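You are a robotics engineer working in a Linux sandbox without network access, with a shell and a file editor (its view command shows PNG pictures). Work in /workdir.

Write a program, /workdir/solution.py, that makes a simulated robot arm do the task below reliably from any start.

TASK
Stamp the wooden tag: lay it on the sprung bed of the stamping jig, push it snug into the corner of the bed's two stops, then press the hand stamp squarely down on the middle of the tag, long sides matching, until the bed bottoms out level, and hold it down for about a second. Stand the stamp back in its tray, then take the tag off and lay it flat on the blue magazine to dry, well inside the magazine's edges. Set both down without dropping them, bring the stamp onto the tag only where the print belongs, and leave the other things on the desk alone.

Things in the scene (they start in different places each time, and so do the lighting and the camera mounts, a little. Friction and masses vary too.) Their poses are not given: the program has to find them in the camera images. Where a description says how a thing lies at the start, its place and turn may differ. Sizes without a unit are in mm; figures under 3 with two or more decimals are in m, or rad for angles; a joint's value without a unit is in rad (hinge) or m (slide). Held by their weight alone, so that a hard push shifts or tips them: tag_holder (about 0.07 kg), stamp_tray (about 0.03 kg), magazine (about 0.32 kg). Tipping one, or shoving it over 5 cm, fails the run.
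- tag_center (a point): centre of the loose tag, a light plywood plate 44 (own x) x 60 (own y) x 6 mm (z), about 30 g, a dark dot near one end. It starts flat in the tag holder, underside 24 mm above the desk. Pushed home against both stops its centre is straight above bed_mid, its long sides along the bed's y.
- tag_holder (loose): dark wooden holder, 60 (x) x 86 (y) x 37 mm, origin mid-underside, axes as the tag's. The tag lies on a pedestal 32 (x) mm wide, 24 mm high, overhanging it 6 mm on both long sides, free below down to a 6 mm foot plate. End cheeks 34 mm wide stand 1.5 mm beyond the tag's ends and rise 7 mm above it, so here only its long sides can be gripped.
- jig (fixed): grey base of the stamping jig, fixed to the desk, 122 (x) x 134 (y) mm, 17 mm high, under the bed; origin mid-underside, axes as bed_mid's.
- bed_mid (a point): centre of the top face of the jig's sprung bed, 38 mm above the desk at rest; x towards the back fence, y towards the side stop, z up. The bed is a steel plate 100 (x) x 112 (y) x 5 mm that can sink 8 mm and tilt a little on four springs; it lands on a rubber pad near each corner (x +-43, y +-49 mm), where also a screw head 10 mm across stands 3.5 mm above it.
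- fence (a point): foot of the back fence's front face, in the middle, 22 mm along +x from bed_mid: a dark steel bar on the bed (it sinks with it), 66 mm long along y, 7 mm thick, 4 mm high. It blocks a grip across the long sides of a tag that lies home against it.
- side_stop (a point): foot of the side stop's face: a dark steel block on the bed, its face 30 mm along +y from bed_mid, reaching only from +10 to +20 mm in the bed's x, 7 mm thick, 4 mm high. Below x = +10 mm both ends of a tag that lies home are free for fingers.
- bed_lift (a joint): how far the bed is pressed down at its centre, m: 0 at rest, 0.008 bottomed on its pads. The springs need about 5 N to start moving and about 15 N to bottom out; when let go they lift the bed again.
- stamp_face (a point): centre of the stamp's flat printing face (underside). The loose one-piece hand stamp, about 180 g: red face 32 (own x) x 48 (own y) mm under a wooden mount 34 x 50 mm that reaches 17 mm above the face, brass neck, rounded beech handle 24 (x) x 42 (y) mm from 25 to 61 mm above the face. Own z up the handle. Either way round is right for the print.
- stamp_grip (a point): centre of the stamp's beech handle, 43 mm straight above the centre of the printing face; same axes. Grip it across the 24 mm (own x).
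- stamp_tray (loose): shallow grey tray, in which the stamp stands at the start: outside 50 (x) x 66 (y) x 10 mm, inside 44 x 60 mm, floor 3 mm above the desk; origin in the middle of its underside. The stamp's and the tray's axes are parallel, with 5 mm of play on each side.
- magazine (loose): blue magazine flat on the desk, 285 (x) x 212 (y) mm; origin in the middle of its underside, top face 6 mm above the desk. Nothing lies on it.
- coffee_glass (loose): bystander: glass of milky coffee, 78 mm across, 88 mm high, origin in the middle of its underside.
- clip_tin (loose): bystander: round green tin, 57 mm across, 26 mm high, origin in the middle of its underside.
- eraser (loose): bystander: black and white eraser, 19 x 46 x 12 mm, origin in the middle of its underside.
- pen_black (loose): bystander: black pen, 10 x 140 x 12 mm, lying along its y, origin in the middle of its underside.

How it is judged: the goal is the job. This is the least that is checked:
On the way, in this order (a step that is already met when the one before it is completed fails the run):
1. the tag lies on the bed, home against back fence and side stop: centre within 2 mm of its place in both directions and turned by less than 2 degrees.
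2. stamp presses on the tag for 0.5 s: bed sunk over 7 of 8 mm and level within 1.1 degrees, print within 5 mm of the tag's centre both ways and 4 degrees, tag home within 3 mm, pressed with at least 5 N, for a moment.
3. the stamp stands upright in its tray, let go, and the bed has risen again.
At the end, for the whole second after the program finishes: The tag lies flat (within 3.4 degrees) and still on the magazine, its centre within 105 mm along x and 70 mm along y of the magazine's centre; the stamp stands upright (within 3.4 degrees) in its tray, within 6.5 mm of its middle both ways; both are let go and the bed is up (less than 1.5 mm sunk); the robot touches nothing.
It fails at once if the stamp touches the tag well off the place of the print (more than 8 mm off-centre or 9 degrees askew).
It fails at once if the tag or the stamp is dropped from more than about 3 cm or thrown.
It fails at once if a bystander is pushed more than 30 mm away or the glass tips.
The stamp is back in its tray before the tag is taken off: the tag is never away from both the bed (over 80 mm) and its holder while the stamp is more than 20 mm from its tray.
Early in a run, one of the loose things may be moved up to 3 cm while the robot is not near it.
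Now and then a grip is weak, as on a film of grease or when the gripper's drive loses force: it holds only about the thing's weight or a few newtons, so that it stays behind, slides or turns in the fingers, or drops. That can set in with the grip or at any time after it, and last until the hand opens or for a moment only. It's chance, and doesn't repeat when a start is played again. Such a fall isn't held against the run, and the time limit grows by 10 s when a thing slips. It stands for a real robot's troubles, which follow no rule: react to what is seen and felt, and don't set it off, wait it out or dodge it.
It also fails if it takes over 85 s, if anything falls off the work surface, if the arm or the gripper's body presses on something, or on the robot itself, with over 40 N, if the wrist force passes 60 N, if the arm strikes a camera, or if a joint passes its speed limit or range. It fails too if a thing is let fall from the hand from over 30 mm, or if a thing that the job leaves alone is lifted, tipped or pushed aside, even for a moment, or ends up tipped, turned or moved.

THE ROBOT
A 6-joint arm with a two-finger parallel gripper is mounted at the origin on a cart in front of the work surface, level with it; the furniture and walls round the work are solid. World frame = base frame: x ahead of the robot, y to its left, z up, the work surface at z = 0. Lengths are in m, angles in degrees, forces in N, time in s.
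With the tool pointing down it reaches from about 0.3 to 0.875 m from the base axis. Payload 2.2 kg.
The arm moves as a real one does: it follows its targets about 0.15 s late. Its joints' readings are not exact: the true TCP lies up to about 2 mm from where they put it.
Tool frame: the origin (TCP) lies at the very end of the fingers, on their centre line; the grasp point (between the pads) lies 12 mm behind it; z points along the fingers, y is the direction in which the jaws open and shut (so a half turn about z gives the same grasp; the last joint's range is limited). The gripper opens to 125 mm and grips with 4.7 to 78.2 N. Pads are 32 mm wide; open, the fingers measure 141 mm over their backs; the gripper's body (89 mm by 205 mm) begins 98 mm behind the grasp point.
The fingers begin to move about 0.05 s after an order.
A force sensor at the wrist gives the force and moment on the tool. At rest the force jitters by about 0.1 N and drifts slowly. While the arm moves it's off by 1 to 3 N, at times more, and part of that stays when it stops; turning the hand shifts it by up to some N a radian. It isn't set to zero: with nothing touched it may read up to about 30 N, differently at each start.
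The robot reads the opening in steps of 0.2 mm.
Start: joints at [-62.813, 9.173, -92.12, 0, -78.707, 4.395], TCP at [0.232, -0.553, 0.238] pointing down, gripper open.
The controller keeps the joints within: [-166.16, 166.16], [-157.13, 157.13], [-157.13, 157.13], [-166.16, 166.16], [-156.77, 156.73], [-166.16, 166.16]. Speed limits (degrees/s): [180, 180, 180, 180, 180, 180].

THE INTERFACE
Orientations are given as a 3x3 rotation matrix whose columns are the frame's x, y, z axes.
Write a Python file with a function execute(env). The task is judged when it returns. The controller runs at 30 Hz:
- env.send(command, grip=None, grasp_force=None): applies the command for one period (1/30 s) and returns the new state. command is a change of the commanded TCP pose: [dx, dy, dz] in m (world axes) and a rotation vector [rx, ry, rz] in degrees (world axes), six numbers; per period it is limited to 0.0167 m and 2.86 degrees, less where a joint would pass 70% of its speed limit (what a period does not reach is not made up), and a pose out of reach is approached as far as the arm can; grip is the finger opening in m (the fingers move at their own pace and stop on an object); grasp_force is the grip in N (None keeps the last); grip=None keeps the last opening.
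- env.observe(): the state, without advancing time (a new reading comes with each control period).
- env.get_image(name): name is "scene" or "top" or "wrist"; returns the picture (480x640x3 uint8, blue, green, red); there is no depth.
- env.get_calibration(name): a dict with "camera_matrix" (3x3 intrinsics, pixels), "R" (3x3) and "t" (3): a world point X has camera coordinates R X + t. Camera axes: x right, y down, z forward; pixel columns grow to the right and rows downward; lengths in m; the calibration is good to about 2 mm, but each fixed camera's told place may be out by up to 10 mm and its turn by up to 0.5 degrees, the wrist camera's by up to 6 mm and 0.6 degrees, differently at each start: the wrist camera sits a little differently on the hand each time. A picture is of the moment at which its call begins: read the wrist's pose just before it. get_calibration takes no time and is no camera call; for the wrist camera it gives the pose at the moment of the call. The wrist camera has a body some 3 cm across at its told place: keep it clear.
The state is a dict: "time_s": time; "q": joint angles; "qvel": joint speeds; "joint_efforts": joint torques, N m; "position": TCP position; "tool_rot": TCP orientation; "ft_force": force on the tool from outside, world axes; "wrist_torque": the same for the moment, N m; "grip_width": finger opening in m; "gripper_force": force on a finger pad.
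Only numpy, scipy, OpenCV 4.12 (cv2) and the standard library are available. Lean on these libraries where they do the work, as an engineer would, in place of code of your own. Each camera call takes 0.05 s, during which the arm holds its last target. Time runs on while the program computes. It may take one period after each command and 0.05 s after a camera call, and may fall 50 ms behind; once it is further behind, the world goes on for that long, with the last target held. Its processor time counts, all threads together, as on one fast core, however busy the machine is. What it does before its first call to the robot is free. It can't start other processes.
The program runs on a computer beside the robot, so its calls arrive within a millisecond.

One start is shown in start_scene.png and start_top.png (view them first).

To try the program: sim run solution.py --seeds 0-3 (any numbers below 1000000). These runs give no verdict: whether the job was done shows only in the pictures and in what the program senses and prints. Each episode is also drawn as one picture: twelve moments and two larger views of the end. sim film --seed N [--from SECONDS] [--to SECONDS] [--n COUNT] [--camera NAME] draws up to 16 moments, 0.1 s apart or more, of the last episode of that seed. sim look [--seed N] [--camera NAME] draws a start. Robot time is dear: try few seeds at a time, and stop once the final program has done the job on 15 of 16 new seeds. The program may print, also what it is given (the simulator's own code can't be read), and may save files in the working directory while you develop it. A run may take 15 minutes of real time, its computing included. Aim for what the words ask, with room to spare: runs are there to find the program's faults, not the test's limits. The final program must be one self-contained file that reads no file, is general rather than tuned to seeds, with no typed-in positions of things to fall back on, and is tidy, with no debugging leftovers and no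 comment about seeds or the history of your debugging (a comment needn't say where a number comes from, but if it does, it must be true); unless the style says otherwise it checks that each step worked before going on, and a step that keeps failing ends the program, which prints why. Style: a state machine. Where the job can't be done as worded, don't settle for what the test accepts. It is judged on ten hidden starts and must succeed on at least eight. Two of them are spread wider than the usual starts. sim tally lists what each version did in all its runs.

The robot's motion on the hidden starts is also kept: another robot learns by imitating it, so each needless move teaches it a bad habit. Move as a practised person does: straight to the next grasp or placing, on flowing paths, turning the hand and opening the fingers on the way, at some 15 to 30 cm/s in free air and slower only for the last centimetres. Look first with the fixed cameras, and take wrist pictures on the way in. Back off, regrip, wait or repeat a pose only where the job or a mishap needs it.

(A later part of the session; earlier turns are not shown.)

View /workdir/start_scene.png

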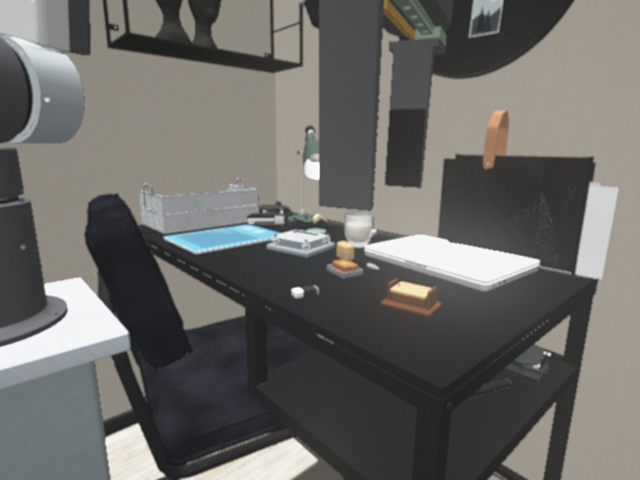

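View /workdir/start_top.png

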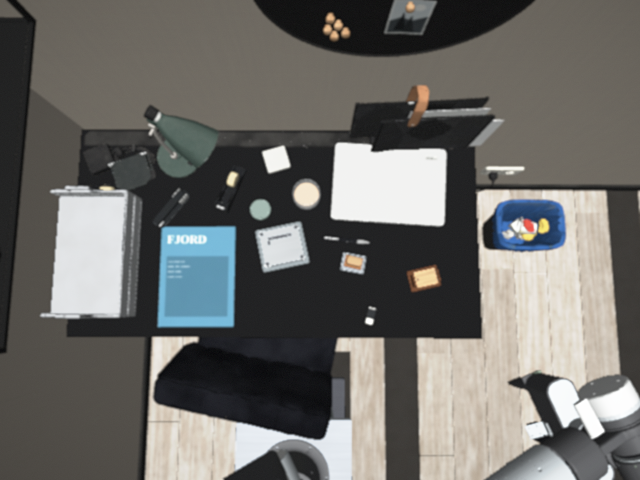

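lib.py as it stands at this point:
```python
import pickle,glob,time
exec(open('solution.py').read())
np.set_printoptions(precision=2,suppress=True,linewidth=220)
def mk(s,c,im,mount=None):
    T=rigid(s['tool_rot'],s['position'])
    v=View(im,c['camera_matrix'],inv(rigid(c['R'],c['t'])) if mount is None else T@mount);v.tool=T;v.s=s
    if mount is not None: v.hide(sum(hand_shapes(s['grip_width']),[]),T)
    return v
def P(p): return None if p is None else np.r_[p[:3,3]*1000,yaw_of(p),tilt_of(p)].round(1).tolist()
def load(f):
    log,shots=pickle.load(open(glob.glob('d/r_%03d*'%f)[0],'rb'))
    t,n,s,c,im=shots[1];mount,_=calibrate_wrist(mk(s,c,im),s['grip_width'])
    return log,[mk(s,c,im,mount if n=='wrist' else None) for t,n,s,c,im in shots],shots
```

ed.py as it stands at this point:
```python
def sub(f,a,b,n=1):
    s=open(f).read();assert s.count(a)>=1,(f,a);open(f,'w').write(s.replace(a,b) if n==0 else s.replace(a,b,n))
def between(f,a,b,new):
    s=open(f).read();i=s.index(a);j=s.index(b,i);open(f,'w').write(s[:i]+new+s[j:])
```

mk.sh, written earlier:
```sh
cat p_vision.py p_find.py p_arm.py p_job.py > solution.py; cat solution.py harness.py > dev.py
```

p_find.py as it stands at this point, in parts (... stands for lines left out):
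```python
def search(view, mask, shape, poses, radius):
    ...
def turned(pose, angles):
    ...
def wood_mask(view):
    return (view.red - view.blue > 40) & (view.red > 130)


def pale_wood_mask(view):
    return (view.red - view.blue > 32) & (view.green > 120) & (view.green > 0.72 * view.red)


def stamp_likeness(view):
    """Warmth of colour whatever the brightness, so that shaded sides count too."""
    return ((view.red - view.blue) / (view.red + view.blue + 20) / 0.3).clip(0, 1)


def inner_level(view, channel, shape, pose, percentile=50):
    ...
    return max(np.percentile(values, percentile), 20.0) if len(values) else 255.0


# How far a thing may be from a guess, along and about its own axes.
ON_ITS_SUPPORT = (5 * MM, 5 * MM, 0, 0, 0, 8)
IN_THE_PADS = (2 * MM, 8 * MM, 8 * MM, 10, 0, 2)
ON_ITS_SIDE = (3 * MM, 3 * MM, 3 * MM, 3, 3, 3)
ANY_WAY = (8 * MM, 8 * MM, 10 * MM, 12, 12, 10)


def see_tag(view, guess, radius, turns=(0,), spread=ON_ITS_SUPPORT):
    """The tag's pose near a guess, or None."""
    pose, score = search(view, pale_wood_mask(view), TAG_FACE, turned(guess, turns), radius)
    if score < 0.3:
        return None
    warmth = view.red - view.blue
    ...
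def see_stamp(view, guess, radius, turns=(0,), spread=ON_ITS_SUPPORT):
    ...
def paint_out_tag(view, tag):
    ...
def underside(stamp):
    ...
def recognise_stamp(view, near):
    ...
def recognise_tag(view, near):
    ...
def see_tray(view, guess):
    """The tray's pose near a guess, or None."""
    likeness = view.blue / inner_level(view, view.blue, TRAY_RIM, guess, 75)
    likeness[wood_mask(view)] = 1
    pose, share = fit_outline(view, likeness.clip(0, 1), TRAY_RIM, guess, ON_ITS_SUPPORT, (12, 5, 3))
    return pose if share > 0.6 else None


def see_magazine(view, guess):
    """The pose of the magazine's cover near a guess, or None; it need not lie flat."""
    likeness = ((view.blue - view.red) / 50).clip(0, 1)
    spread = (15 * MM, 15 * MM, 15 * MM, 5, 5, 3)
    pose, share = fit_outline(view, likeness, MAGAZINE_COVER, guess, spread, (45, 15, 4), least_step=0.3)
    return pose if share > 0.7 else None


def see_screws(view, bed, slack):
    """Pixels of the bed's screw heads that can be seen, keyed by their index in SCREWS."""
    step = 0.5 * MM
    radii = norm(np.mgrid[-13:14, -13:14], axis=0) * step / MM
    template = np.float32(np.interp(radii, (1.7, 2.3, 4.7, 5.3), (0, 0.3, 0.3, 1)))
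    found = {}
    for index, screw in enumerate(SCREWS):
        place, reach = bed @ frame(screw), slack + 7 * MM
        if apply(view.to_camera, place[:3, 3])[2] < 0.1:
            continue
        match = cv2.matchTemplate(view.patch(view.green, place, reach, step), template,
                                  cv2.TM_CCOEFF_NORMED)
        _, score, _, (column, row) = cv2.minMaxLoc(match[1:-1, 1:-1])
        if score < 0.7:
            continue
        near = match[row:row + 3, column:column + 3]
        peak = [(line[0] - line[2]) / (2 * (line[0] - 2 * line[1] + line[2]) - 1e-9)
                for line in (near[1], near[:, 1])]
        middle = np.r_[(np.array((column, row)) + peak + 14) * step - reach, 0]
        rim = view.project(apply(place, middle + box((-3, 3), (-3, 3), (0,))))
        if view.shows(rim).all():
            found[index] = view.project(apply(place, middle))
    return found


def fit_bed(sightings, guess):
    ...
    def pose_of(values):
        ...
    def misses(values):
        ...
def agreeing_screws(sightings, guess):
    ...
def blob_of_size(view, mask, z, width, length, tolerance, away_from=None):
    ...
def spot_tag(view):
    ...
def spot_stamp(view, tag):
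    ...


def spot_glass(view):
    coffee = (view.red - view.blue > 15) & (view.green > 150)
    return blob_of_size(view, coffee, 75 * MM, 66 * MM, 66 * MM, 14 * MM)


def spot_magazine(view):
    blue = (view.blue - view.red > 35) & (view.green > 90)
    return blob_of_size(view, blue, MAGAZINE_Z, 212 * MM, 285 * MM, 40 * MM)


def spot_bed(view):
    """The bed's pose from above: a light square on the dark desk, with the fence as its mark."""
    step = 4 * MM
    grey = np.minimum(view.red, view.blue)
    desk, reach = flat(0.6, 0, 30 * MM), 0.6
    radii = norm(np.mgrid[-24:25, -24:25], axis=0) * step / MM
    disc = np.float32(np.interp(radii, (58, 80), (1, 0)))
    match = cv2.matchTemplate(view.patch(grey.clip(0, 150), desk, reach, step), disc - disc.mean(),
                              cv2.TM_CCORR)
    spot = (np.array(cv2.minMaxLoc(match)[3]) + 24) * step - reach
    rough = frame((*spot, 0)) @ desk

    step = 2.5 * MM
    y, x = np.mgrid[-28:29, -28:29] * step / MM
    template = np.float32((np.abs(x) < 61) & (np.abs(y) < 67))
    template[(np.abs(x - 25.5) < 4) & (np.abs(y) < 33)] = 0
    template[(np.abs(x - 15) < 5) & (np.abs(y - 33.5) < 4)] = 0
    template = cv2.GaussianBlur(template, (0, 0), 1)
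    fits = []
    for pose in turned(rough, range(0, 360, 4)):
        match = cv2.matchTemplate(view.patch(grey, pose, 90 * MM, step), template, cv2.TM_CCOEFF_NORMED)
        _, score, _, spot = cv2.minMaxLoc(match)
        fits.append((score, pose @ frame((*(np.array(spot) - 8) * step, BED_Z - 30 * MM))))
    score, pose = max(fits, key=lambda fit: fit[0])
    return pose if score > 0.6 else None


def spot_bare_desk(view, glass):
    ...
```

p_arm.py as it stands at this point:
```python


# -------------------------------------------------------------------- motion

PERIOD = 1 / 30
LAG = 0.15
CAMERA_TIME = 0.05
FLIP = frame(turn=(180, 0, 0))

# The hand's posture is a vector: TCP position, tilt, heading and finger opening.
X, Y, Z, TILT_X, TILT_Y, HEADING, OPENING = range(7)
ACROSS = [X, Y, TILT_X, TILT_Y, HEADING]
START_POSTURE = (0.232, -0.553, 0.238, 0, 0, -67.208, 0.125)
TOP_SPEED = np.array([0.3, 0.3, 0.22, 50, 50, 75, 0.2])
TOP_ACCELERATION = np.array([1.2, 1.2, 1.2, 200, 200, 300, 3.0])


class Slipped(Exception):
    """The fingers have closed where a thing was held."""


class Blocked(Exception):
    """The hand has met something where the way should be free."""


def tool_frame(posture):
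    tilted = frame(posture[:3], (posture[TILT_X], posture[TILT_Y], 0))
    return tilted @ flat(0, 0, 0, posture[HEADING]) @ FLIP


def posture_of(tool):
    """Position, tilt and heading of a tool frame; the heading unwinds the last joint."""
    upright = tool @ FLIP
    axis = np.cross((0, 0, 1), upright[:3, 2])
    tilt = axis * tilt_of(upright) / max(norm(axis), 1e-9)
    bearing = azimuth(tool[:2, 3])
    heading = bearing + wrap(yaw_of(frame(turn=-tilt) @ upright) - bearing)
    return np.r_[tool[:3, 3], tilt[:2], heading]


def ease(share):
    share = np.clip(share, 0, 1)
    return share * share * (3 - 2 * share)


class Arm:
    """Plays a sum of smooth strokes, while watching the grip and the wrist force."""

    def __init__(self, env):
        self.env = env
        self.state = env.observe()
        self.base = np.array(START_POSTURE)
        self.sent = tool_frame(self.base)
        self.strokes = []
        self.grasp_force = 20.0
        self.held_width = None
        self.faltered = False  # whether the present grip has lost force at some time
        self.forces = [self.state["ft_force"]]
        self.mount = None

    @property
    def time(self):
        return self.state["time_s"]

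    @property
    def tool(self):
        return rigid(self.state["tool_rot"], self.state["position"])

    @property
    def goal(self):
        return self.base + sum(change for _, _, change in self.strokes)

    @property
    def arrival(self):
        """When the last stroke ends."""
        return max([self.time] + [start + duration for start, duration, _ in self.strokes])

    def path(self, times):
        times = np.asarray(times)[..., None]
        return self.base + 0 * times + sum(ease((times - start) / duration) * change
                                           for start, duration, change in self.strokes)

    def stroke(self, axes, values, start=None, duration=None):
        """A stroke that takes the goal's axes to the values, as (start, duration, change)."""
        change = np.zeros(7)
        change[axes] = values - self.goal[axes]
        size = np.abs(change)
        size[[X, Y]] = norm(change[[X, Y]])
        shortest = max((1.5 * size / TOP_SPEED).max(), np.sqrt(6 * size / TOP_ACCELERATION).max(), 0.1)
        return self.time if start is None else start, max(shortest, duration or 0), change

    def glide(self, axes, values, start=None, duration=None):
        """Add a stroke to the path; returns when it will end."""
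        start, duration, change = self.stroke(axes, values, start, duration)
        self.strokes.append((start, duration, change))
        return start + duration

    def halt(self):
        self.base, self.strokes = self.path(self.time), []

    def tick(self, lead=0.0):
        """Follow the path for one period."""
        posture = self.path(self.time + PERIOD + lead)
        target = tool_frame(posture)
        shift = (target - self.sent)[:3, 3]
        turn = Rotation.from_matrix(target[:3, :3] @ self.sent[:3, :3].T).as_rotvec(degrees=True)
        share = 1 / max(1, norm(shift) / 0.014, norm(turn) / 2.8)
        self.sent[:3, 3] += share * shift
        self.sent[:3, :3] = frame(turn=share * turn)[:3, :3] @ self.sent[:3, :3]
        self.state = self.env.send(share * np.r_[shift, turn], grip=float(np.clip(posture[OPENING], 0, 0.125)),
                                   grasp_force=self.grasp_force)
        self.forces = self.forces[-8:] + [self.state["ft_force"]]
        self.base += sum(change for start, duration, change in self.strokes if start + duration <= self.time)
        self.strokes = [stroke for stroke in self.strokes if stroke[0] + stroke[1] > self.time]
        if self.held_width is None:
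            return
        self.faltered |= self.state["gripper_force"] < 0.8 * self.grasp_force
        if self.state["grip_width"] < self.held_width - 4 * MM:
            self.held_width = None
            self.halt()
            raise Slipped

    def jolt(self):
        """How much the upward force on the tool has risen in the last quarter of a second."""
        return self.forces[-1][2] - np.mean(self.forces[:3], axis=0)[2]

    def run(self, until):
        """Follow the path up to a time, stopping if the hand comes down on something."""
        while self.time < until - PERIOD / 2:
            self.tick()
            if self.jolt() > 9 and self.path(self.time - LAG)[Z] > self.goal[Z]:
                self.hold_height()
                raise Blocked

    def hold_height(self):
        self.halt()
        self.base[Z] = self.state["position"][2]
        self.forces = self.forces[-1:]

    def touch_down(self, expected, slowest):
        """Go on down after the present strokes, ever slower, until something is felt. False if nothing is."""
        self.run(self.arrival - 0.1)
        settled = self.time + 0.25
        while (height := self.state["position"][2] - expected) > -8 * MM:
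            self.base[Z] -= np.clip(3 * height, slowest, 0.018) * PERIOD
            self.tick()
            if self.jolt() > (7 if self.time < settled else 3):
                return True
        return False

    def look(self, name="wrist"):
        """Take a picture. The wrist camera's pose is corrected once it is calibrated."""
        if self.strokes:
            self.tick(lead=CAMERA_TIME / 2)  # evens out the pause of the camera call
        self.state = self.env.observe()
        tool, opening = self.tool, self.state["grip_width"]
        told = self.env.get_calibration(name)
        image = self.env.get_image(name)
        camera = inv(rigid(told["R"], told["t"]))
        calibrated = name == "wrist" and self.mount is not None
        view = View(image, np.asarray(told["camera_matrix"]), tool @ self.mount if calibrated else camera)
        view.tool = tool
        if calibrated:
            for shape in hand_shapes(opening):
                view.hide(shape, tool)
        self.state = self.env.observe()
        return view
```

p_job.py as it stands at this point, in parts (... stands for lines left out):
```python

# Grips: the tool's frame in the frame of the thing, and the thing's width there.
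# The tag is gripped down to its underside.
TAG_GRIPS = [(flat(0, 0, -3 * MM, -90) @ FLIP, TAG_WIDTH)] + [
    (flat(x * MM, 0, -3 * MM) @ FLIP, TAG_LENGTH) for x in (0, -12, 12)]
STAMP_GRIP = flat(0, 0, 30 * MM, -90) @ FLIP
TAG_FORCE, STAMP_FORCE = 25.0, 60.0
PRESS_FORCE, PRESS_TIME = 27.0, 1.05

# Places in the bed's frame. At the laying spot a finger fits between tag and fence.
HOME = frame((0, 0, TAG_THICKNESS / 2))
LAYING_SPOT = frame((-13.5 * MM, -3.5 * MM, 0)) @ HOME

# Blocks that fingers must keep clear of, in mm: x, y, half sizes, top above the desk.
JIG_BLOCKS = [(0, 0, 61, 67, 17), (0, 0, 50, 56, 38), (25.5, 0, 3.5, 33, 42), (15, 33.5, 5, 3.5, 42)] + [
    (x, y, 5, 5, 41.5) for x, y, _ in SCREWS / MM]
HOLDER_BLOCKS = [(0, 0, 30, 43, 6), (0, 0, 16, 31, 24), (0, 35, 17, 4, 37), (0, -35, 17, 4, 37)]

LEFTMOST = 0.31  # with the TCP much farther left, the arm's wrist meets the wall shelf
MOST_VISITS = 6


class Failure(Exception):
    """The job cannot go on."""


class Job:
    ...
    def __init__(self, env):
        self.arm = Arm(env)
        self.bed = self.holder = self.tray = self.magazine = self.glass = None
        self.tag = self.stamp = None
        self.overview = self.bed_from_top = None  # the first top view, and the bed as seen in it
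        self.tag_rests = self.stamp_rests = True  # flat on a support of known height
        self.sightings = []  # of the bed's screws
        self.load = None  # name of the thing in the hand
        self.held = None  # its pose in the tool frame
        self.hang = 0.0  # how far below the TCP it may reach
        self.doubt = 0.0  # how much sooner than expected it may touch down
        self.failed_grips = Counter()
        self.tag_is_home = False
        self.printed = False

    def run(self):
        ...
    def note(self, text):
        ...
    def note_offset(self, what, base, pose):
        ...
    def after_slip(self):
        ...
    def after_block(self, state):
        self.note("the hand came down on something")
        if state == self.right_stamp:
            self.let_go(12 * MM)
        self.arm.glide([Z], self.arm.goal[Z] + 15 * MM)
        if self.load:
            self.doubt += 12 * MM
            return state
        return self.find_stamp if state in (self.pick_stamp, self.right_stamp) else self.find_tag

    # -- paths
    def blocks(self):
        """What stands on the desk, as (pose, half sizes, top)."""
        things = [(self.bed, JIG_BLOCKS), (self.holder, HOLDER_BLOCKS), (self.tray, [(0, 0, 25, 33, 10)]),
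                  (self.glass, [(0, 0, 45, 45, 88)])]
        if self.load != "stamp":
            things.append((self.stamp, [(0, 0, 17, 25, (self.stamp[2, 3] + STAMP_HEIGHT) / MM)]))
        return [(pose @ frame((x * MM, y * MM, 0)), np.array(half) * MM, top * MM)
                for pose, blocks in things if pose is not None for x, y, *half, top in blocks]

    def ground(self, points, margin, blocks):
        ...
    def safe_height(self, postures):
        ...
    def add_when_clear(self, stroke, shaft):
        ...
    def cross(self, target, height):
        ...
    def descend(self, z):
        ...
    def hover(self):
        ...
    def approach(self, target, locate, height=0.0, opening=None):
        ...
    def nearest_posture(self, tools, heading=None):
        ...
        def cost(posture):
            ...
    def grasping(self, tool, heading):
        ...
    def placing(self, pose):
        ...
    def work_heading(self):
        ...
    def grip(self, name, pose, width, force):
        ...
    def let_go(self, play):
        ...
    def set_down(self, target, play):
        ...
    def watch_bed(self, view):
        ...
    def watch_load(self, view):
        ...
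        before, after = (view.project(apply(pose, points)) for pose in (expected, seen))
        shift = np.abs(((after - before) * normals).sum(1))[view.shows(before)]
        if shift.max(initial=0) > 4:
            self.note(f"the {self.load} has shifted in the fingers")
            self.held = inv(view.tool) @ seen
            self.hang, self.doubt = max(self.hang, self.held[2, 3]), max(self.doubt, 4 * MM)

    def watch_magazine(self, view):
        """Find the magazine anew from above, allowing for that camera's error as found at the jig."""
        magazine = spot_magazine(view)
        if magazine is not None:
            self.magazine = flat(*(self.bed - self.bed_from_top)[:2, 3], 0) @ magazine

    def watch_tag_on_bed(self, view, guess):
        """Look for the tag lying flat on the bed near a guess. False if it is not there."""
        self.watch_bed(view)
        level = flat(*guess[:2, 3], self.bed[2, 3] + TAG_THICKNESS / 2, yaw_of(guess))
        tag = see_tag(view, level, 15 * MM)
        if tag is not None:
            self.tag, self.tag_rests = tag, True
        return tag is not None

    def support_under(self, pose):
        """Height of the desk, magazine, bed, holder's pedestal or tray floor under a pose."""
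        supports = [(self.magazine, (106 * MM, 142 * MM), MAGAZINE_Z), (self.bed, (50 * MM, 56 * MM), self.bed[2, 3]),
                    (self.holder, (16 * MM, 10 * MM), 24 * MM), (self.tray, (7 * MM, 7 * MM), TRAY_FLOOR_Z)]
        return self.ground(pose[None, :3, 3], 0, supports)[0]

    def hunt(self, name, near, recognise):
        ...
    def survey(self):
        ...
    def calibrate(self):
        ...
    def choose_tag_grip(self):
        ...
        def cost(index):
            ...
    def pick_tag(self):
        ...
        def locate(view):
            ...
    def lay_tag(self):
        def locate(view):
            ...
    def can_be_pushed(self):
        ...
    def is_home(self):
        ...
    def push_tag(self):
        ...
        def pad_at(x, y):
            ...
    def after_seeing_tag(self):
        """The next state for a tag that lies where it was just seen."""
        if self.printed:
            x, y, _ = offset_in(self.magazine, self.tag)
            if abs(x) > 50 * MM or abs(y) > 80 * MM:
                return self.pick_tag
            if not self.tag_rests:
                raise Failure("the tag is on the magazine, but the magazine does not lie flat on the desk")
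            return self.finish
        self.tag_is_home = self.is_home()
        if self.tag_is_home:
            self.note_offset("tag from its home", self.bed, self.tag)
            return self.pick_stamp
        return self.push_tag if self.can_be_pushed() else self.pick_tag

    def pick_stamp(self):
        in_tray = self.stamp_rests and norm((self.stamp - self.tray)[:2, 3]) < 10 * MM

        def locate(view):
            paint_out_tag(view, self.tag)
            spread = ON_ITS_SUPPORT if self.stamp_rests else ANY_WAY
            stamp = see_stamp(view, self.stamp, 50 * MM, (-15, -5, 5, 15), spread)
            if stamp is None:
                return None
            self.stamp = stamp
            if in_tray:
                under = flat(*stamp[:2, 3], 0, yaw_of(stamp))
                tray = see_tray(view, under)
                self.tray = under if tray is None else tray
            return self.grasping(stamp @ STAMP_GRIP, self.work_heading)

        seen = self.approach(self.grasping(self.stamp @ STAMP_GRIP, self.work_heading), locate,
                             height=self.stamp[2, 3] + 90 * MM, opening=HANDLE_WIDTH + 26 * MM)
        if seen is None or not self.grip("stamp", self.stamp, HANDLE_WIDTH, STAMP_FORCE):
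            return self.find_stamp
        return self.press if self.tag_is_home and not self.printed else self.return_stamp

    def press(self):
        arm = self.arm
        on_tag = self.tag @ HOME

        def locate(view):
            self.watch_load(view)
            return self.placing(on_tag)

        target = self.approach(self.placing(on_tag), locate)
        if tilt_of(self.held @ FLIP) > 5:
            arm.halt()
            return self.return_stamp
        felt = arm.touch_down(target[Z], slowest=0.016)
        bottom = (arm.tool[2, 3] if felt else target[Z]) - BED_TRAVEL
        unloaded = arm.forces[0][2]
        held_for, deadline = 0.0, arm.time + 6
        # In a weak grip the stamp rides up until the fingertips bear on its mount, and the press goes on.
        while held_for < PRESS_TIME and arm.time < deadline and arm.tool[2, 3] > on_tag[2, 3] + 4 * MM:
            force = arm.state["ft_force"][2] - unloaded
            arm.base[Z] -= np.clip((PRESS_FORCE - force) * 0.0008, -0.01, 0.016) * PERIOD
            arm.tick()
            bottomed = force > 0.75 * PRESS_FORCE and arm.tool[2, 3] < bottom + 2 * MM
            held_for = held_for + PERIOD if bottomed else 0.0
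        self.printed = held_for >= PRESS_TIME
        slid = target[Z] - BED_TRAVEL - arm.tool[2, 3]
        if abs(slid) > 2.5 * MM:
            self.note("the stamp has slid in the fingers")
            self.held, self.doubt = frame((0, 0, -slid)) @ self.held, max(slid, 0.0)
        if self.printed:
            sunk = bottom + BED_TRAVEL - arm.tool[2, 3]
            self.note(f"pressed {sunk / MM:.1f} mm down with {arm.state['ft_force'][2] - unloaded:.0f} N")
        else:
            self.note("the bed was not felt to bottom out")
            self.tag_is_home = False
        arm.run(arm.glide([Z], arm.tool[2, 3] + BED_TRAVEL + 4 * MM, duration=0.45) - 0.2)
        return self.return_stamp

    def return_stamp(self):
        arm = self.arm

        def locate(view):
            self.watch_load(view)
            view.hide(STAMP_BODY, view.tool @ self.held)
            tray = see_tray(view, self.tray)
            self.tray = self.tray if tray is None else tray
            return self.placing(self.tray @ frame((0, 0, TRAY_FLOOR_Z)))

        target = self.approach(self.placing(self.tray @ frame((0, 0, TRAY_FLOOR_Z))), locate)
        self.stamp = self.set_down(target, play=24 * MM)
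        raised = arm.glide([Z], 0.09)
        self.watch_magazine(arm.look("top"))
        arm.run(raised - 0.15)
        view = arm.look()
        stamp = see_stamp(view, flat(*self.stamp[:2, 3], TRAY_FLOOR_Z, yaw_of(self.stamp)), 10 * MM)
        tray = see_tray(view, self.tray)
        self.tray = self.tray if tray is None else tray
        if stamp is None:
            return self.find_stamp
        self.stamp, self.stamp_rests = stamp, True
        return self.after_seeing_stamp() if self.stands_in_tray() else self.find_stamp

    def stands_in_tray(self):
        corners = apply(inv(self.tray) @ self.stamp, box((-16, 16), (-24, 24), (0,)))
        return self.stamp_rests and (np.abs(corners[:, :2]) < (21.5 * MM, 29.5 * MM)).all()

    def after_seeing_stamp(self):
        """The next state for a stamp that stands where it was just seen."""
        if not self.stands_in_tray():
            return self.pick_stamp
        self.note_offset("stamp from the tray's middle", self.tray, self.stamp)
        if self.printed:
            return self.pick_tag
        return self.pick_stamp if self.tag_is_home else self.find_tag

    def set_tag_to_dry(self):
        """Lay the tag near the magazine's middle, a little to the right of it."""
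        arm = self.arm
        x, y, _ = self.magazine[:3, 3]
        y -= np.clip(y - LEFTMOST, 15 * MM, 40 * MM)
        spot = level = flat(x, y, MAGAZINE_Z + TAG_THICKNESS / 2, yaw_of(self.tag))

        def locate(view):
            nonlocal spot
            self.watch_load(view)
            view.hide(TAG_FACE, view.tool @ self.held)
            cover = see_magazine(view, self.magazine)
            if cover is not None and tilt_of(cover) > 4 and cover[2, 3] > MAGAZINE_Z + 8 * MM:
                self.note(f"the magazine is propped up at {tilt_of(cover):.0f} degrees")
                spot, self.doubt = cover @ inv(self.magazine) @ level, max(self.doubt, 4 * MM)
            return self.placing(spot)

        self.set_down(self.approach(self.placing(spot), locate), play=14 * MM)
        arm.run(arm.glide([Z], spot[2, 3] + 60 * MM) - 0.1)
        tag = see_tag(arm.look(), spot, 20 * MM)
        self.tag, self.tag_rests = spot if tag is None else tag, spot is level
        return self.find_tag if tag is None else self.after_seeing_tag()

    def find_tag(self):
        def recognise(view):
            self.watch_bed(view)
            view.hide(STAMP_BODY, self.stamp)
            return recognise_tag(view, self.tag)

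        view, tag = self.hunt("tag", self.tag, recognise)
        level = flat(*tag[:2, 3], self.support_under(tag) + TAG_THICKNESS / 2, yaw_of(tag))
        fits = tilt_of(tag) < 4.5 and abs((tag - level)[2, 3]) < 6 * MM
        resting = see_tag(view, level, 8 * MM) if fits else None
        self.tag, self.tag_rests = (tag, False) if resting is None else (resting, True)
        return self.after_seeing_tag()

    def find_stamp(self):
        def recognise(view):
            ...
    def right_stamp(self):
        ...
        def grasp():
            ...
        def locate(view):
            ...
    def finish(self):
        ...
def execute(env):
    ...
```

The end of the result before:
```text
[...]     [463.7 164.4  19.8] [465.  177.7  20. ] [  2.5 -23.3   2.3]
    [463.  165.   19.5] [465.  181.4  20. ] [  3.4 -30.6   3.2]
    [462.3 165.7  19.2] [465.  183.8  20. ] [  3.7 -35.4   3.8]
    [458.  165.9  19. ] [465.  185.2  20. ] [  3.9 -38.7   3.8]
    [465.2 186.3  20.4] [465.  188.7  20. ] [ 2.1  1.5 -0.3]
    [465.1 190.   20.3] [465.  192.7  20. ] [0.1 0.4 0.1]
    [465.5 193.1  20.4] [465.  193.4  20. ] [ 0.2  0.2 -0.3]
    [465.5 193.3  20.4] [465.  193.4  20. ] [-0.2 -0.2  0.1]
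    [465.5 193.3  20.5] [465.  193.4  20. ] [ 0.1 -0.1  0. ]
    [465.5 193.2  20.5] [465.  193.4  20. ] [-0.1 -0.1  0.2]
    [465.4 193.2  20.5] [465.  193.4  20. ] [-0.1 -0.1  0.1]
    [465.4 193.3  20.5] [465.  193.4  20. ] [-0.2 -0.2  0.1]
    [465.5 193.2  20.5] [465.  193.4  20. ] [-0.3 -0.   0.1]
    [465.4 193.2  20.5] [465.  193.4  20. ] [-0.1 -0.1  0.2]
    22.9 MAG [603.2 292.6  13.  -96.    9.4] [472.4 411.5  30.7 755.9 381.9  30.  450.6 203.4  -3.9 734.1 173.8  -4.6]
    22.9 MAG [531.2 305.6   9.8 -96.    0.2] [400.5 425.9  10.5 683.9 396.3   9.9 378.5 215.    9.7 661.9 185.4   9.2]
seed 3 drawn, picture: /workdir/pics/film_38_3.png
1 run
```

```bash
cd /workdir && sim film --seed 3 --from 17.8 --to 19.3 --n 16 --camera top; sim film --seed 3 --from 17.8 --to 19.3 --n 16 --camera wrist; sim tally | tail -4
```

View /workdir/pics/film_38_3.png

```text
picture: /workdir/pics/part_8_3.png
picture: /workdir/pics/part_9_3.png
version 13, jam.py: 1 runs, on seeds 3; peak wrist force 42 N, highest fall 0 mm, largest shift of a thing to be left alone 0 mm
version 14, dev.py: 1 runs, on seeds 203; peak wrist force 26 N, highest fall 1 mm, largest shift of a thing to be left alone 0 mm
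version 15, solution.py as it stands: 8 runs, on seeds 300-307; peak wrist force 28 N, highest fall 1 mm, largest shift of a thing to be left alone 3 mm
version 16, jam.py: 1 runs, on seeds 3; peak wrist force 39 N, highest fall 9 mm, largest shift of a thing to be left alone 0 mm
```

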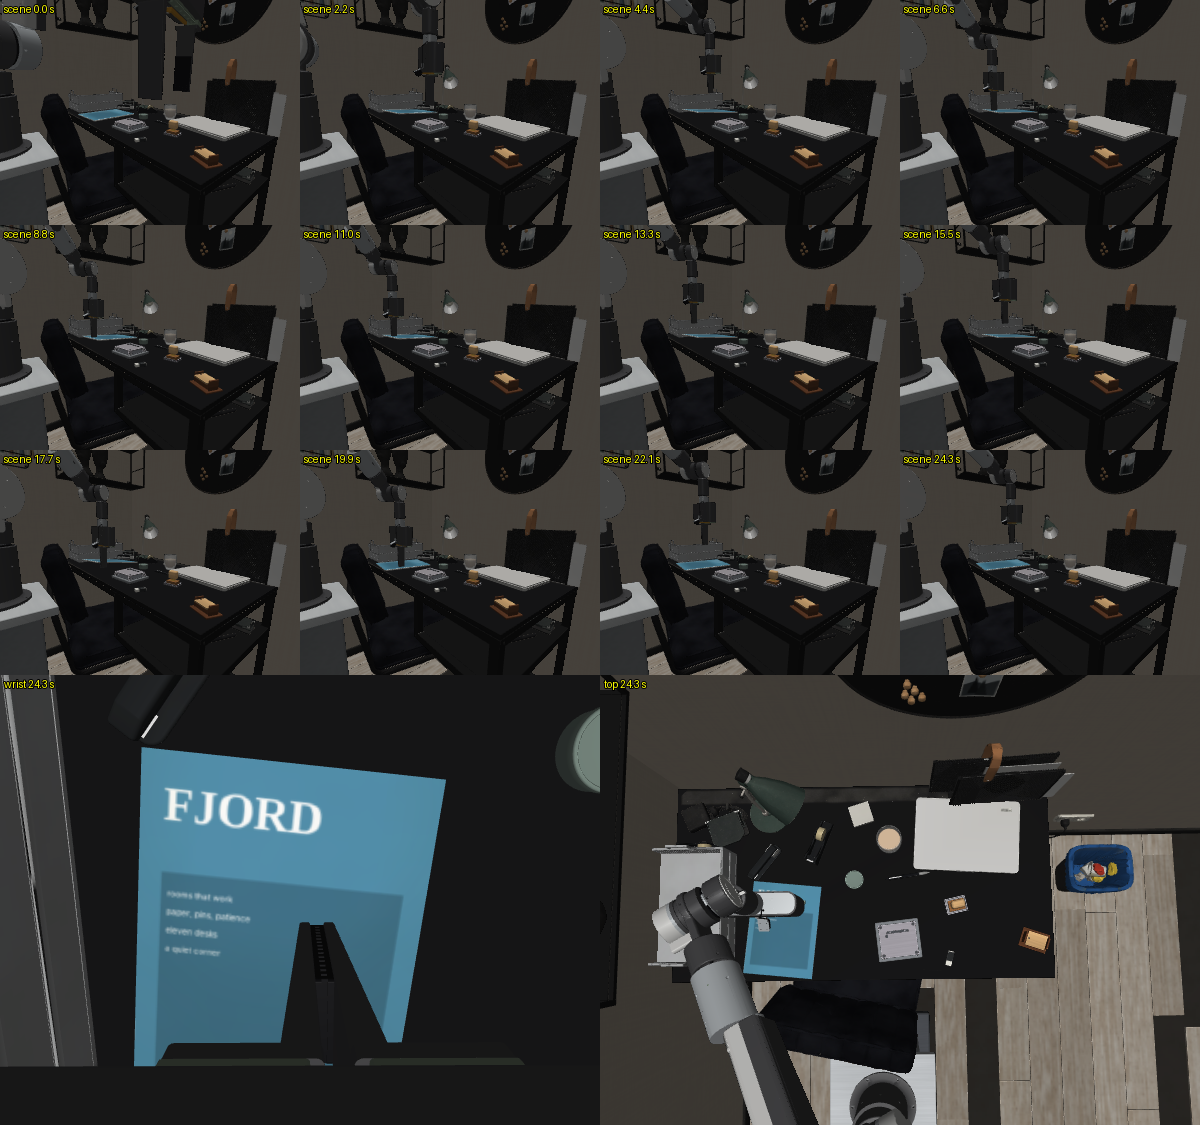

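View /workdir/pics/part_8_3.png

View /workdir/pics/part_9_3.png

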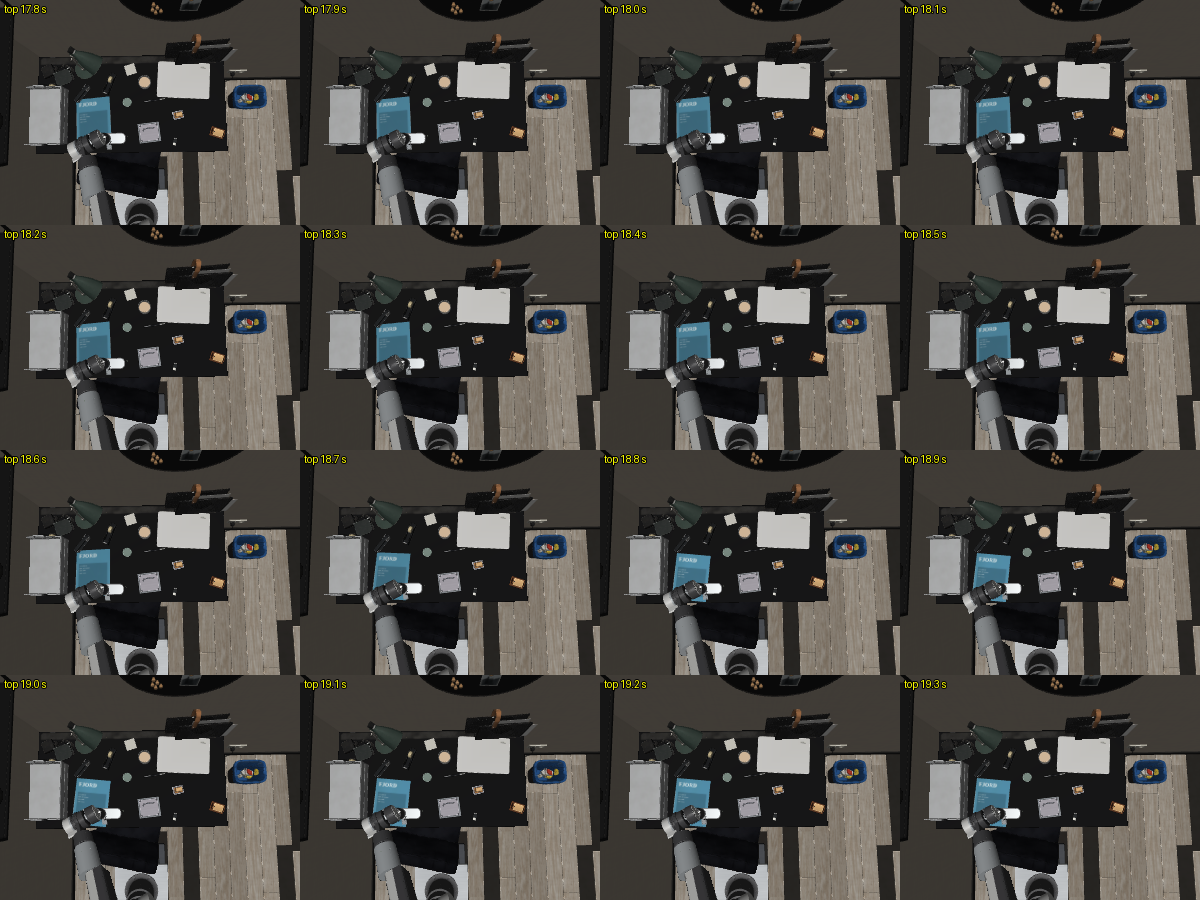

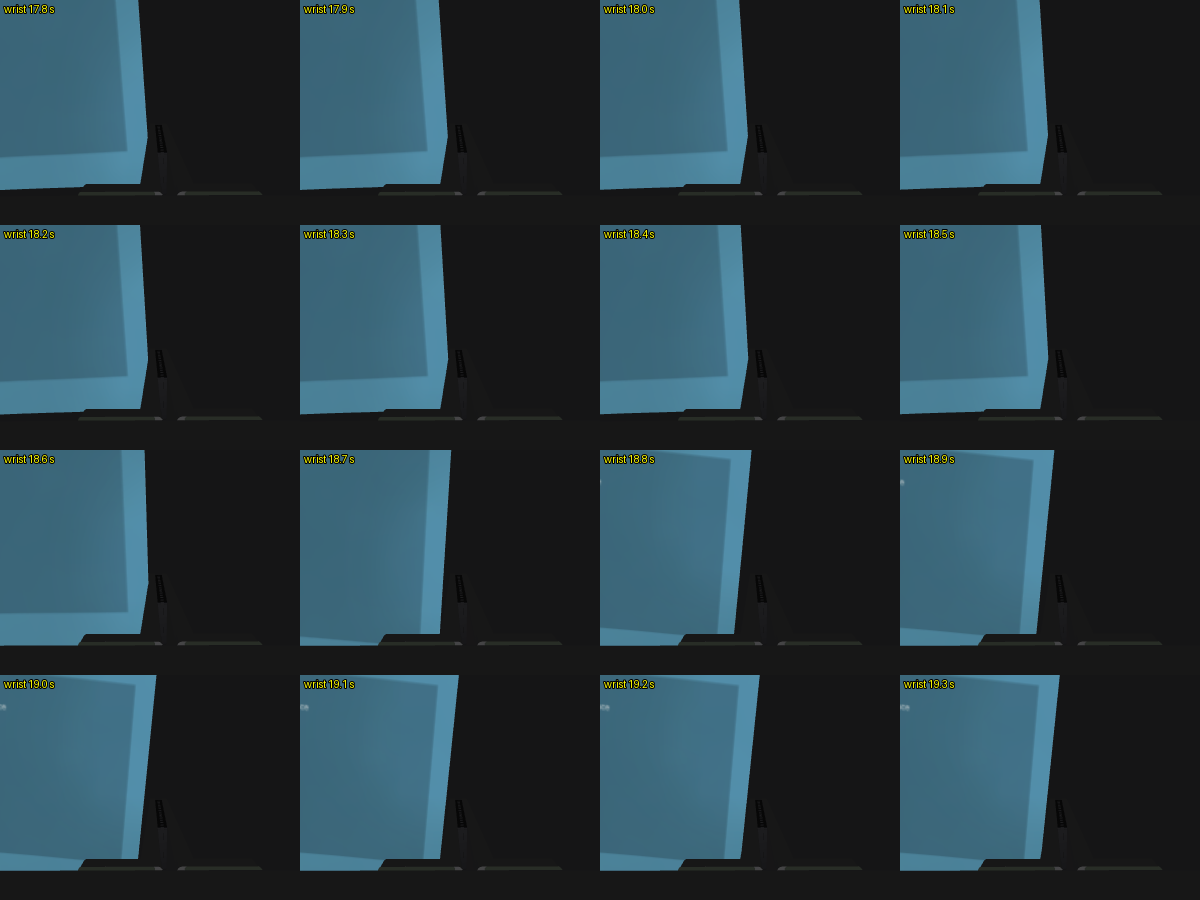

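```bash
cd /workdir && cat > t20.py <<'E'
from lib import *
def fit(v,g,spread=(10*MM,10*MM,20*MM,10,10,3),reaches=(4,3,2)):
    lk=((v.blue-v.red)/inner_level(v,v.blue-v.red,MAGAZINE_COVER,g,70)).clip(0,1)
    return fit_outline(v,lk,MAGAZINE_COVER,g,spread,reaches,least_step=.3)
for f in list(range(2,13))+[13,15,16,17]:
    try: log,V,shots=load(f)
    except Exception as e: continue
    tops=[v for v,s in zip(V,shots) if s[1]=='top']
    o=[]
    for v in (tops[0],tops[-1]):
        t0=time.process_time();p,sh=fit(v,spot_magazine(v));o.append((P(p),(p[:2,2]*57.3).round(1).tolist(),round(sh,2)))
    print(f,*o,round(time.process_time()-t0,3))
E
python3 t20.py
```

```text
2 ([540.6, 235.2, 21.3, -84.5, 1.4], [0.1, -1.4], np.float64(1.0)) ([540.6, 235.2, 21.3, -84.5, 1.4], [0.1, -1.4], np.float64(1.0)) 0.007
3 ([535.3, 296.5, 18.2, 88.4, 0.9], [0.3, -0.9], np.float64(1.0)) ([510.5, 310.3, 9.8, 88.2, 2.2], [-0.7, -2.1], np.float64(1.0)) 0.007
4 ([548.7, 297.3, 30.0, -84.1, 1.1], [-0.2, -1.0], np.float64(1.0)) ([559.9, 306.8, 30.4, -83.1, 1.3], [-0.2, -1.3], np.float64(1.0)) 0.008
5 ([542.9, 257.9, 14.3, -87.2, 1.2], [-0.1, -1.1], np.float64(1.0)) ([560.6, 249.1, 14.4, -87.2, 1.1], [-0.0, -1.1], np.float64(1.0)) 0.008
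6 ([547.3, 279.7, 26.0, -85.5, 0.7], [0.2, -0.7], np.float64(1.0)) ([570.3, 273.6, 43.1, -85.4, 7.6], [6.6, 3.7], np.float64(0.95)) 0.008
7 ([537.3, 317.8, 20.0, -83.8, 0.9], [-0.3, -0.9], np.float64(1.0)) ([523.6, 310.5, 19.2, -84.0, 1.2], [-0.6, -1.0], np.float64(1.0)) 0.007
8 ([544.9, 236.0, 18.8, -82.4, 0.8], [-0.2, -0.7], np.float64(1.0)) ([568.2, 233.4, 19.9, -82.4, 0.4], [-0.1, -0.4], np.float64(1.0)) 0.007
9 ([538.9, 294.5, 24.4, -89.8, 1.0], [-0.4, -1.0], np.float64(1.0)) ([555.4, 301.9, 25.3, -89.1, 0.9], [-0.3, -0.8], np.float64(1.0)) 0.007
10 ([539.8, 278.1, 26.1, -83.1, 0.9], [0.0, -0.9], np.float64(1.0)) ([554.4, 280.9, 26.1, -82.9, 0.9], [0.2, -0.9], np.float64(1.0)) 0.008
11 ([540.6, 277.9, 21.1, -83.4, 1.2], [-0.0, -1.2], np.float64(1.0)) ([547.1, 258.0, 21.6, -83.4, 1.3], [-0.1, -1.3], np.float64(1.0)) 0.007
12 ([524.1, 297.5, 20.6, 89.5, 1.0], [0.2, -1.0], np.float64(1.0)) ([515.7, 322.7, 20.9, 89.5, 0.9], [0.2, -0.9], np.float64(1.0)) 0.007
13 ([542.9, 257.9, 14.3, -87.2, 1.2], [-0.1, -1.1], np.float64(1.0)) ([560.6, 249.0, 14.6, -87.2, 1.2], [0.1, -1.2], np.float64(1.0)) 0.008
15 ([538.9, 294.5, 24.4, -89.8, 1.0], [-0.4, -1.0], np.float64(1.0)) ([538.9, 294.5, 24.4, -89.8, 1.0], [-0.4, -1.0], np.float64(1.0)) 0.008
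16 ([544.9, 236.0, 18.8, -82.4, 0.8], [-0.2, -0.7], np.float64(1.0)) ([568.2, 233.4, 19.9, -82.4, 0.4], [-0.0, -0.4], np.float64(1.0)) 0.007
17 ([535.8, 293.3, 25.8, 89.2, 1.5], [-0.0, -1.5], np.float64(1.0)) ([558.7, 297.8, 51.0, 89.1, 9.3], [6.6, 6.5], np.float64(0.95)) 0.008
```

```bash
cd /workdir && cp p_job.py p_job.bak && python3 - <<'E'
from ed import *
between('p_find.py','def see_magazine','def see_screws','''def see_magazine(view, guess):
    """The pose of the magazine's cover near a guess, or None; it need not lie flat."""
    blueness = view.blue - view.red
    likeness = blueness / inner_level(view, blueness, MAGAZINE_COVER, guess, 70)
    reach = round(25 * MM * view.intrinsics[0, 0] / apply(view.to_camera, guess[:3, 3])[2])
    pose, share = fit_outline(view, likeness.clip(0, 1), MAGAZINE_COVER, guess, PROPPED,
                              (reach, reach // 3 + 1, 3), least_step=0.35)
    return pose if share > 0.7 else None


def top_of(magazine):
    """Height of the magazine's highest corner."""
    return apply(magazine, MAGAZINE_COVER[0])[:, 2].max()


def is_propped(magazine):
    return tilt_of(magazine) > 2.3 and top_of(magazine) > MAGAZINE_Z + 12 * MM


''')
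sub('p_find.py','ANY_WAY = (8 * MM, 8 * MM, 10 * MM, 12, 12, 10)\n','ANY_WAY = (8 * MM, 8 * MM, 10 * MM, 12, 12, 10)\nPROPPED = (15 * MM, 15 * MM, 15 * MM, 6, 4, 3)\n')
sub('p_find.py','def stamp_likeness','''def blue_mask(view):
    return (view.blue - view.red > 35) & (view.green > 90)


def stamp_likeness''')
between('p_find.py','def spot_magazine','def spot_bed','''def spot_magazine(view):
    return blob_of_size(view, blue_mask(view), MAGAZINE_Z, 212 * MM, 285 * MM, 40 * MM)


''')
sub('p_arm.py','    def look(self','''    def lever(self, direction, most_force, most_travel):
        """Push along a level direction, ever harder, until what resists gives way. Returns the peak force."""
        start, unloaded = self.tool[:2, 3], self.forces[-1]
        peak, deadline = 0.0, self.time + 4
        while self.time < deadline and (self.tool[:2, 3] - start) @ direction < most_travel:
            force = norm(self.forces[-1] - unloaded)
            peak = max(peak, force)
            if force < 0.5 * peak - 3:
                break
            self.base[[X, Y]] += direction * np.clip((most_force - force) * 0.0012, -0.015, 0.02) * PERIOD
            self.tick()
        self.run(self.glide([X, Y], self.tool[:2, 3] - 4 * MM * direction) + LAG)
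        return peak

    def look(self''')
J='p_job.py'
sub(J,'''(self.glass, [(0, 0, 45, 45, 88)])]''','''(self.glass, [(0, 0, 45, 45, 88)]), (self.magazine, [(0, 0, 106, 142, top_of(self.magazine) / MM)])]''')
between(J,'    def watch_magazine','    def watch_tag_on_bed','''    def watch_magazine(self, view):
        """Find the magazine anew from above, allowing for that camera's error as found at the jig."""
        magazine = spot_magazine(view)
        if magazine is None:
            return
        self.magazine = flat(*(self.bed - self.bed_from_top)[:2, 3], 0) @ magazine
        first, now = see_magazine(self.overview, spot_magazine(self.overview)), see_magazine(view, magazine)
        if first is not None and now is not None:
            attitude = aligning(first[:3, 2], now[:3, 2]) @ self.magazine
            self.set_magazine(rigid(attitude[:3, :3], self.magazine[:3, 3] + (0, 0, (now - first)[2, 3])))

    def set_magazine(self, seen):
        """Take the magazine to lie flat, unless it is clearly seen not to."""
        self.magazine = seen if is_propped(seen) else flat(*seen[:2, 3], MAGAZINE_Z, yaw_of(seen))

''')
sub(J,'''        if self.printed:
            return self.pick_tag
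        return self.pick_stamp if self.tag_is_home else self.find_tag
''','''        if self.printed:
            return self.after_seeing_magazine()
        return self.pick_stamp if self.tag_is_home else self.find_tag

    def after_seeing_magazine(self):
        """The next state for a stamped tag that is still to be taken off."""
        if is_propped(self.magazine):
            self.note(f"the magazine is wedged, {tilt_of(self.magazine):.0f} degrees from flat")
            if self.levers < MOST_LEVERS:
                return self.free_magazine
        return self.pick_tag

    def free_magazine(self):
        """Lever out a magazine that has been pushed under something with its far edge.

        The fingers straddle its raised right-hand corner. One pad pushes the corner
        sideways, and the other catches the magazine as it springs free.
        """
        arm = self.arm
        opening = 80 * MM

        def straddle():
            cover = max(twins(self.magazine), key=lambda pose: pose[0, 1])
            pad_edge = apply(cover, np.array((106 + 7, -142.5 + 17, 0)) * MM)
            tool = flat(*pad_edge[:2], 0, yaw_of(cover) + 115) @ frame((-15 * MM, opening / 2, 0)) @ FLIP
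            fingers = apply(tool, box((-16, 0, 16), np.array((-1, 1)) * (opening / 2 / MM + 5), (0,)))
            others = [block for block in self.blocks() if block[1][0] < 100 * MM]
            tool[2, 3] = self.ground(fingers, 10 * MM, others).max() + 4 * MM
            return self.nearest_posture(twins(tool))

        def locate(view):
            cover = see_magazine(view, self.magazine)
            if cover is None:
                return None
            self.magazine = cover
            return straddle()

        if self.approach(straddle(), locate, height=0.11, opening=opening) is not None:
            arm.grasp_force = 78.0
            arm.run(arm.arrival + LAG)
            sideways = arm.tool[:2, 1] * np.sign(arm.tool[1, 1])
            self.levers += 1
            self.note(f"levered with {arm.lever(sideways, LEVER_FORCE, 30 * MM):.0f} N")
        return self.find_magazine
''')
between(J,'    def set_tag_to_dry','    def find_tag','''    def set_tag_to_dry(self):
        """Lay the tag near the magazine's middle, a little to the right of it."""
        arm = self.arm

        def spot():
            aside = np.clip(self.magazine[1, 3] - LEFTMOST, 15 * MM, 40 * MM)
            level = flat(0, -aside, TAG_THICKNESS / 2, yaw_of(self.tag))
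            return self.magazine @ flat(0, 0, 0, -yaw_of(self.magazine)) @ level

        def locate(view):
            self.watch_load(view)
            view.hide(TAG_FACE, view.tool @ self.held)
            cover = see_magazine(view, self.magazine)
            if cover is not None and is_propped(cover):
                self.magazine, self.doubt = cover, max(self.doubt, 4 * MM)
            return self.placing(spot())

        self.set_down(self.approach(self.placing(spot()), locate), play=14 * MM)
        arm.run(arm.glide([Z], self.magazine[2, 3] + 64 * MM) - 0.1)
        tag = see_tag(arm.look(), spot(), 20 * MM)
        self.tag, self.tag_rests = spot() if tag is None else tag, not is_propped(self.magazine)
        return self.find_tag if tag is None else self.after_seeing_tag()

    def find_magazine(self):
        def recognise(view):
            guesses = turned(self.magazine, (0,)) + turned(
                flat(*self.magazine[:2, 3], MAGAZINE_Z, yaw_of(self.magazine)), (-10, -5, 0, 5))
            return see_magazine(view, search(view, blue_mask(view), MAGAZINE_COVER, guesses, 50 * MM)[0])

        self.set_magazine(self.hunt("magazine", self.magazine, recognise)[1])
        return self.after_seeing_magazine()

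''')
sub(J,'turned(self.magazine, (0,)) + turned(\n                flat(*self.magazine[:2, 3], MAGAZINE_Z, yaw_of(self.magazine)), (-10, -5, 0, 5))','[self.magazine, *turned(level, (-10, -5, 0, 5))]')
sub(J,'''    def find_magazine(self):
''','''    def find_magazine(self):
        level = flat(*self.magazine[:2, 3], MAGAZINE_Z, yaw_of(self.magazine))

''')
sub(J,'MOST_VISITS = 6\n','MOST_VISITS, MOST_LEVERS = 6, 3\n')
sub(J,'PRESS_FORCE, PRESS_TIME = 27.0, 1.05\n','PRESS_FORCE, PRESS_TIME = 27.0, 1.05\nLEVER_FORCE = 48.0\n')
sub(J,'        self.failed_grips = Counter()\n','        self.failed_grips = Counter()\n        self.levers = 0  # tries at freeing the magazine\n')
sub(J,'''        if self.load:
            self.doubt += 12 * MM
            return state
''','''        if self.load:
            self.doubt += 12 * MM
            return state
        if state == self.free_magazine:
            return self.find_magazine
''')
E
sh mk.sh; cat > t21.py <<'E'
from lib import *
class J: set_magazine=Job.set_magazine
for f in list(range(2,13))+[16,17]:
    log,V,shots=load(f);tops=[v for v,s in zip(V,shots) if s[1]=='top']
    j=J();j.overview=tops[0];j.bed=j.bed_from_top=np.eye(4);t0=time.process_time();Job.watch_magazine(j,tops[-1]);m=j.magazine
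    a,b=[see_magazine(v,spot_magazine(v)) for v in (tops[0],tops[-1])]
    print(f,P(m),m[:2,2]*57,is_propped(m),round(time.process_time()-t0,3),'raw',(b-a)[:2,2]*57,round((b-a)[2,3]*1e3,1));n=0
    for v,s in zip(V,shots):
        if s[1]=='wrist' and norm((v.tool-m)[:2,3])<.11 and abs(v.s['grip_width']-.0597)<.001 and n<2:
            v.hide(TAG_FACE,v.tool@frame((.011,0,-.001))@FLIP);p=see_magazine(v,m);n+=1
            print('        ',s[0],P(p),None if p is None else (p[:2,2]*57,is_propped(p)))
E
python3 t21.py
```

```text
2 [541.2, 238.9, 6.0, -84.5, 0.0] [0. 0.] False 0.031 raw [0. 0.] 0.0
         21.92 [543.5, 215.2, 8.3, -84.5, 0.9] (array([-0.12,  0.93]), np.False_)
         22.17 [543.4, 215.8, 7.0, -84.5, 1.2] (array([-0.13,  1.24]), np.False_)
3 [510.0, 311.8, 6.0, 88.4, 0.0] [0. 0.] False 0.031 raw [-1.09 -1.04] -8.0
         20.62 [509.9, 312.0, 7.6, 88.4, 0.5] (array([-0.43, -0.14]), np.False_)
         20.88 [510.0, 312.3, 7.6, 88.3, 0.3] (array([-0.28, -0.07]), np.False_)
4 [561.7, 313.8, 6.0, -83.1, 0.0] [0. 0.] False 0.029 raw [-0.  -0.3] 0.0
         19.86 [552.7, 310.0, 7.8, -83.2, 0.6] (array([-0.36, -0.45]), np.False_)
         20.11 [553.0, 310.1, 7.6, -83.0, 0.1] (array([-0.  , -0.08]), np.False_)
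5 [561.2, 251.2, 6.0, -87.3, 0.0] [0. 0.] False 0.031 raw [-0.18 -0.07] -0.1
6 [571.5, 283.5, 21.5, -86.5, 7.5] [6.18 4.13] True 0.032 raw [6.18 4.13] 15.5
         19.17 [571.4, 284.8, 21.4, -85.4, 7.7] (array([6.43, 4.13]), np.True_)
         19.42 [572.1, 285.7, 27.9, -85.5, 8.0] (array([6.98, 3.73]), np.True_)
7 [524.3, 314.2, 6.0, -83.8, 0.0] [0. 0.] False 0.029 raw [-0.4  -0.16] -1.0
         19.50 None None
         19.75 [526.7, 317.4, 8.0, -84.1, 0.6] (array([-0.1 ,  0.56]), np.False_)
8 [569.4, 236.6, 6.0, -82.4, 0.0] [0. 0.] False 0.031 raw [0.01 0.26] 0.6
         20.32 [569.1, 239.3, 5.8, -82.6, 0.1] (array([-0.08, -0.04]), np.False_)
         20.57 [569.1, 239.7, 7.5, -82.7, 0.3] (array([ 0.17, -0.2 ]), np.False_)
9 [557.2, 307.4, 6.0, -89.0, 0.0] [0. 0.] False 0.033 raw [0.14 0.14] 0.7
         23.23 [557.2, 304.0, 8.1, -88.8, 0.3] (array([-0.26, -0.16]), np.False_)
         23.48 [557.3, 304.3, 7.2, -88.8, 0.2] (array([-0.17,  0.1 ]), np.False_)
10 [555.8, 286.0, 6.0, -82.9, 0.0] [0. 0.] False 0.03 raw [ 0.22 -0.05] -0.2
         22.91 [555.1, 291.7, 5.3, -82.8, 0.1] (array([ 0.09, -0.08]), np.False_)
         23.16 [555.1, 292.0, 7.6, -82.8, 0.4] (array([ 0.11, -0.34]), np.False_)
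11 [547.9, 261.9, 6.0, -83.4, 0.0] [0. 0.] False 0.031 raw [-0.04 -0.03] 0.7
         20.27 [548.4, 257.8, 6.4, -83.4, 0.1] (array([-0.01,  0.06]), np.False_)
         20.52 [548.3, 258.5, 7.7, -83.4, 0.1] (array([-0.11,  0.1 ]), np.False_)
12 [516.4, 327.0, 6.0, 89.5, 0.0] [0. 0.] False 0.03 raw [0.01 0.11] 0.2
         25.28 [527.9, 329.3, 11.3, 89.6, 0.3] (array([-0.05, -0.31]), np.False_)
         25.53 [516.4, 329.6, 8.3, 89.7, 0.5] (array([-0.44, -0.26]), np.False_)
16 [569.4, 236.6, 6.0, -82.4, 0.0] [0. 0.] False 0.032 raw [0.04 0.21] 0.5
         40.33 [569.1, 239.6, 7.6, -82.6, 0.3] (array([ 0.14, -0.21]), np.False_)
         40.61 [569.0, 239.8, 7.4, -82.7, 0.2] (array([ 0.17, -0.18]), np.False_)
17 [561.8, 309.4, 29.4, 87.7, 10.0] [6.33 7.67] True 0.03 raw [6.34 7.68] 23.4
         20.47 [562.0, 288.5, 36.7, 88.8, 10.5] (array([6.75, 7.94]), np.True_)
         20.75 [563.4, 288.8, 33.9, 88.9, 11.1] (array([6.77, 8.6 ]), np.True_)
```

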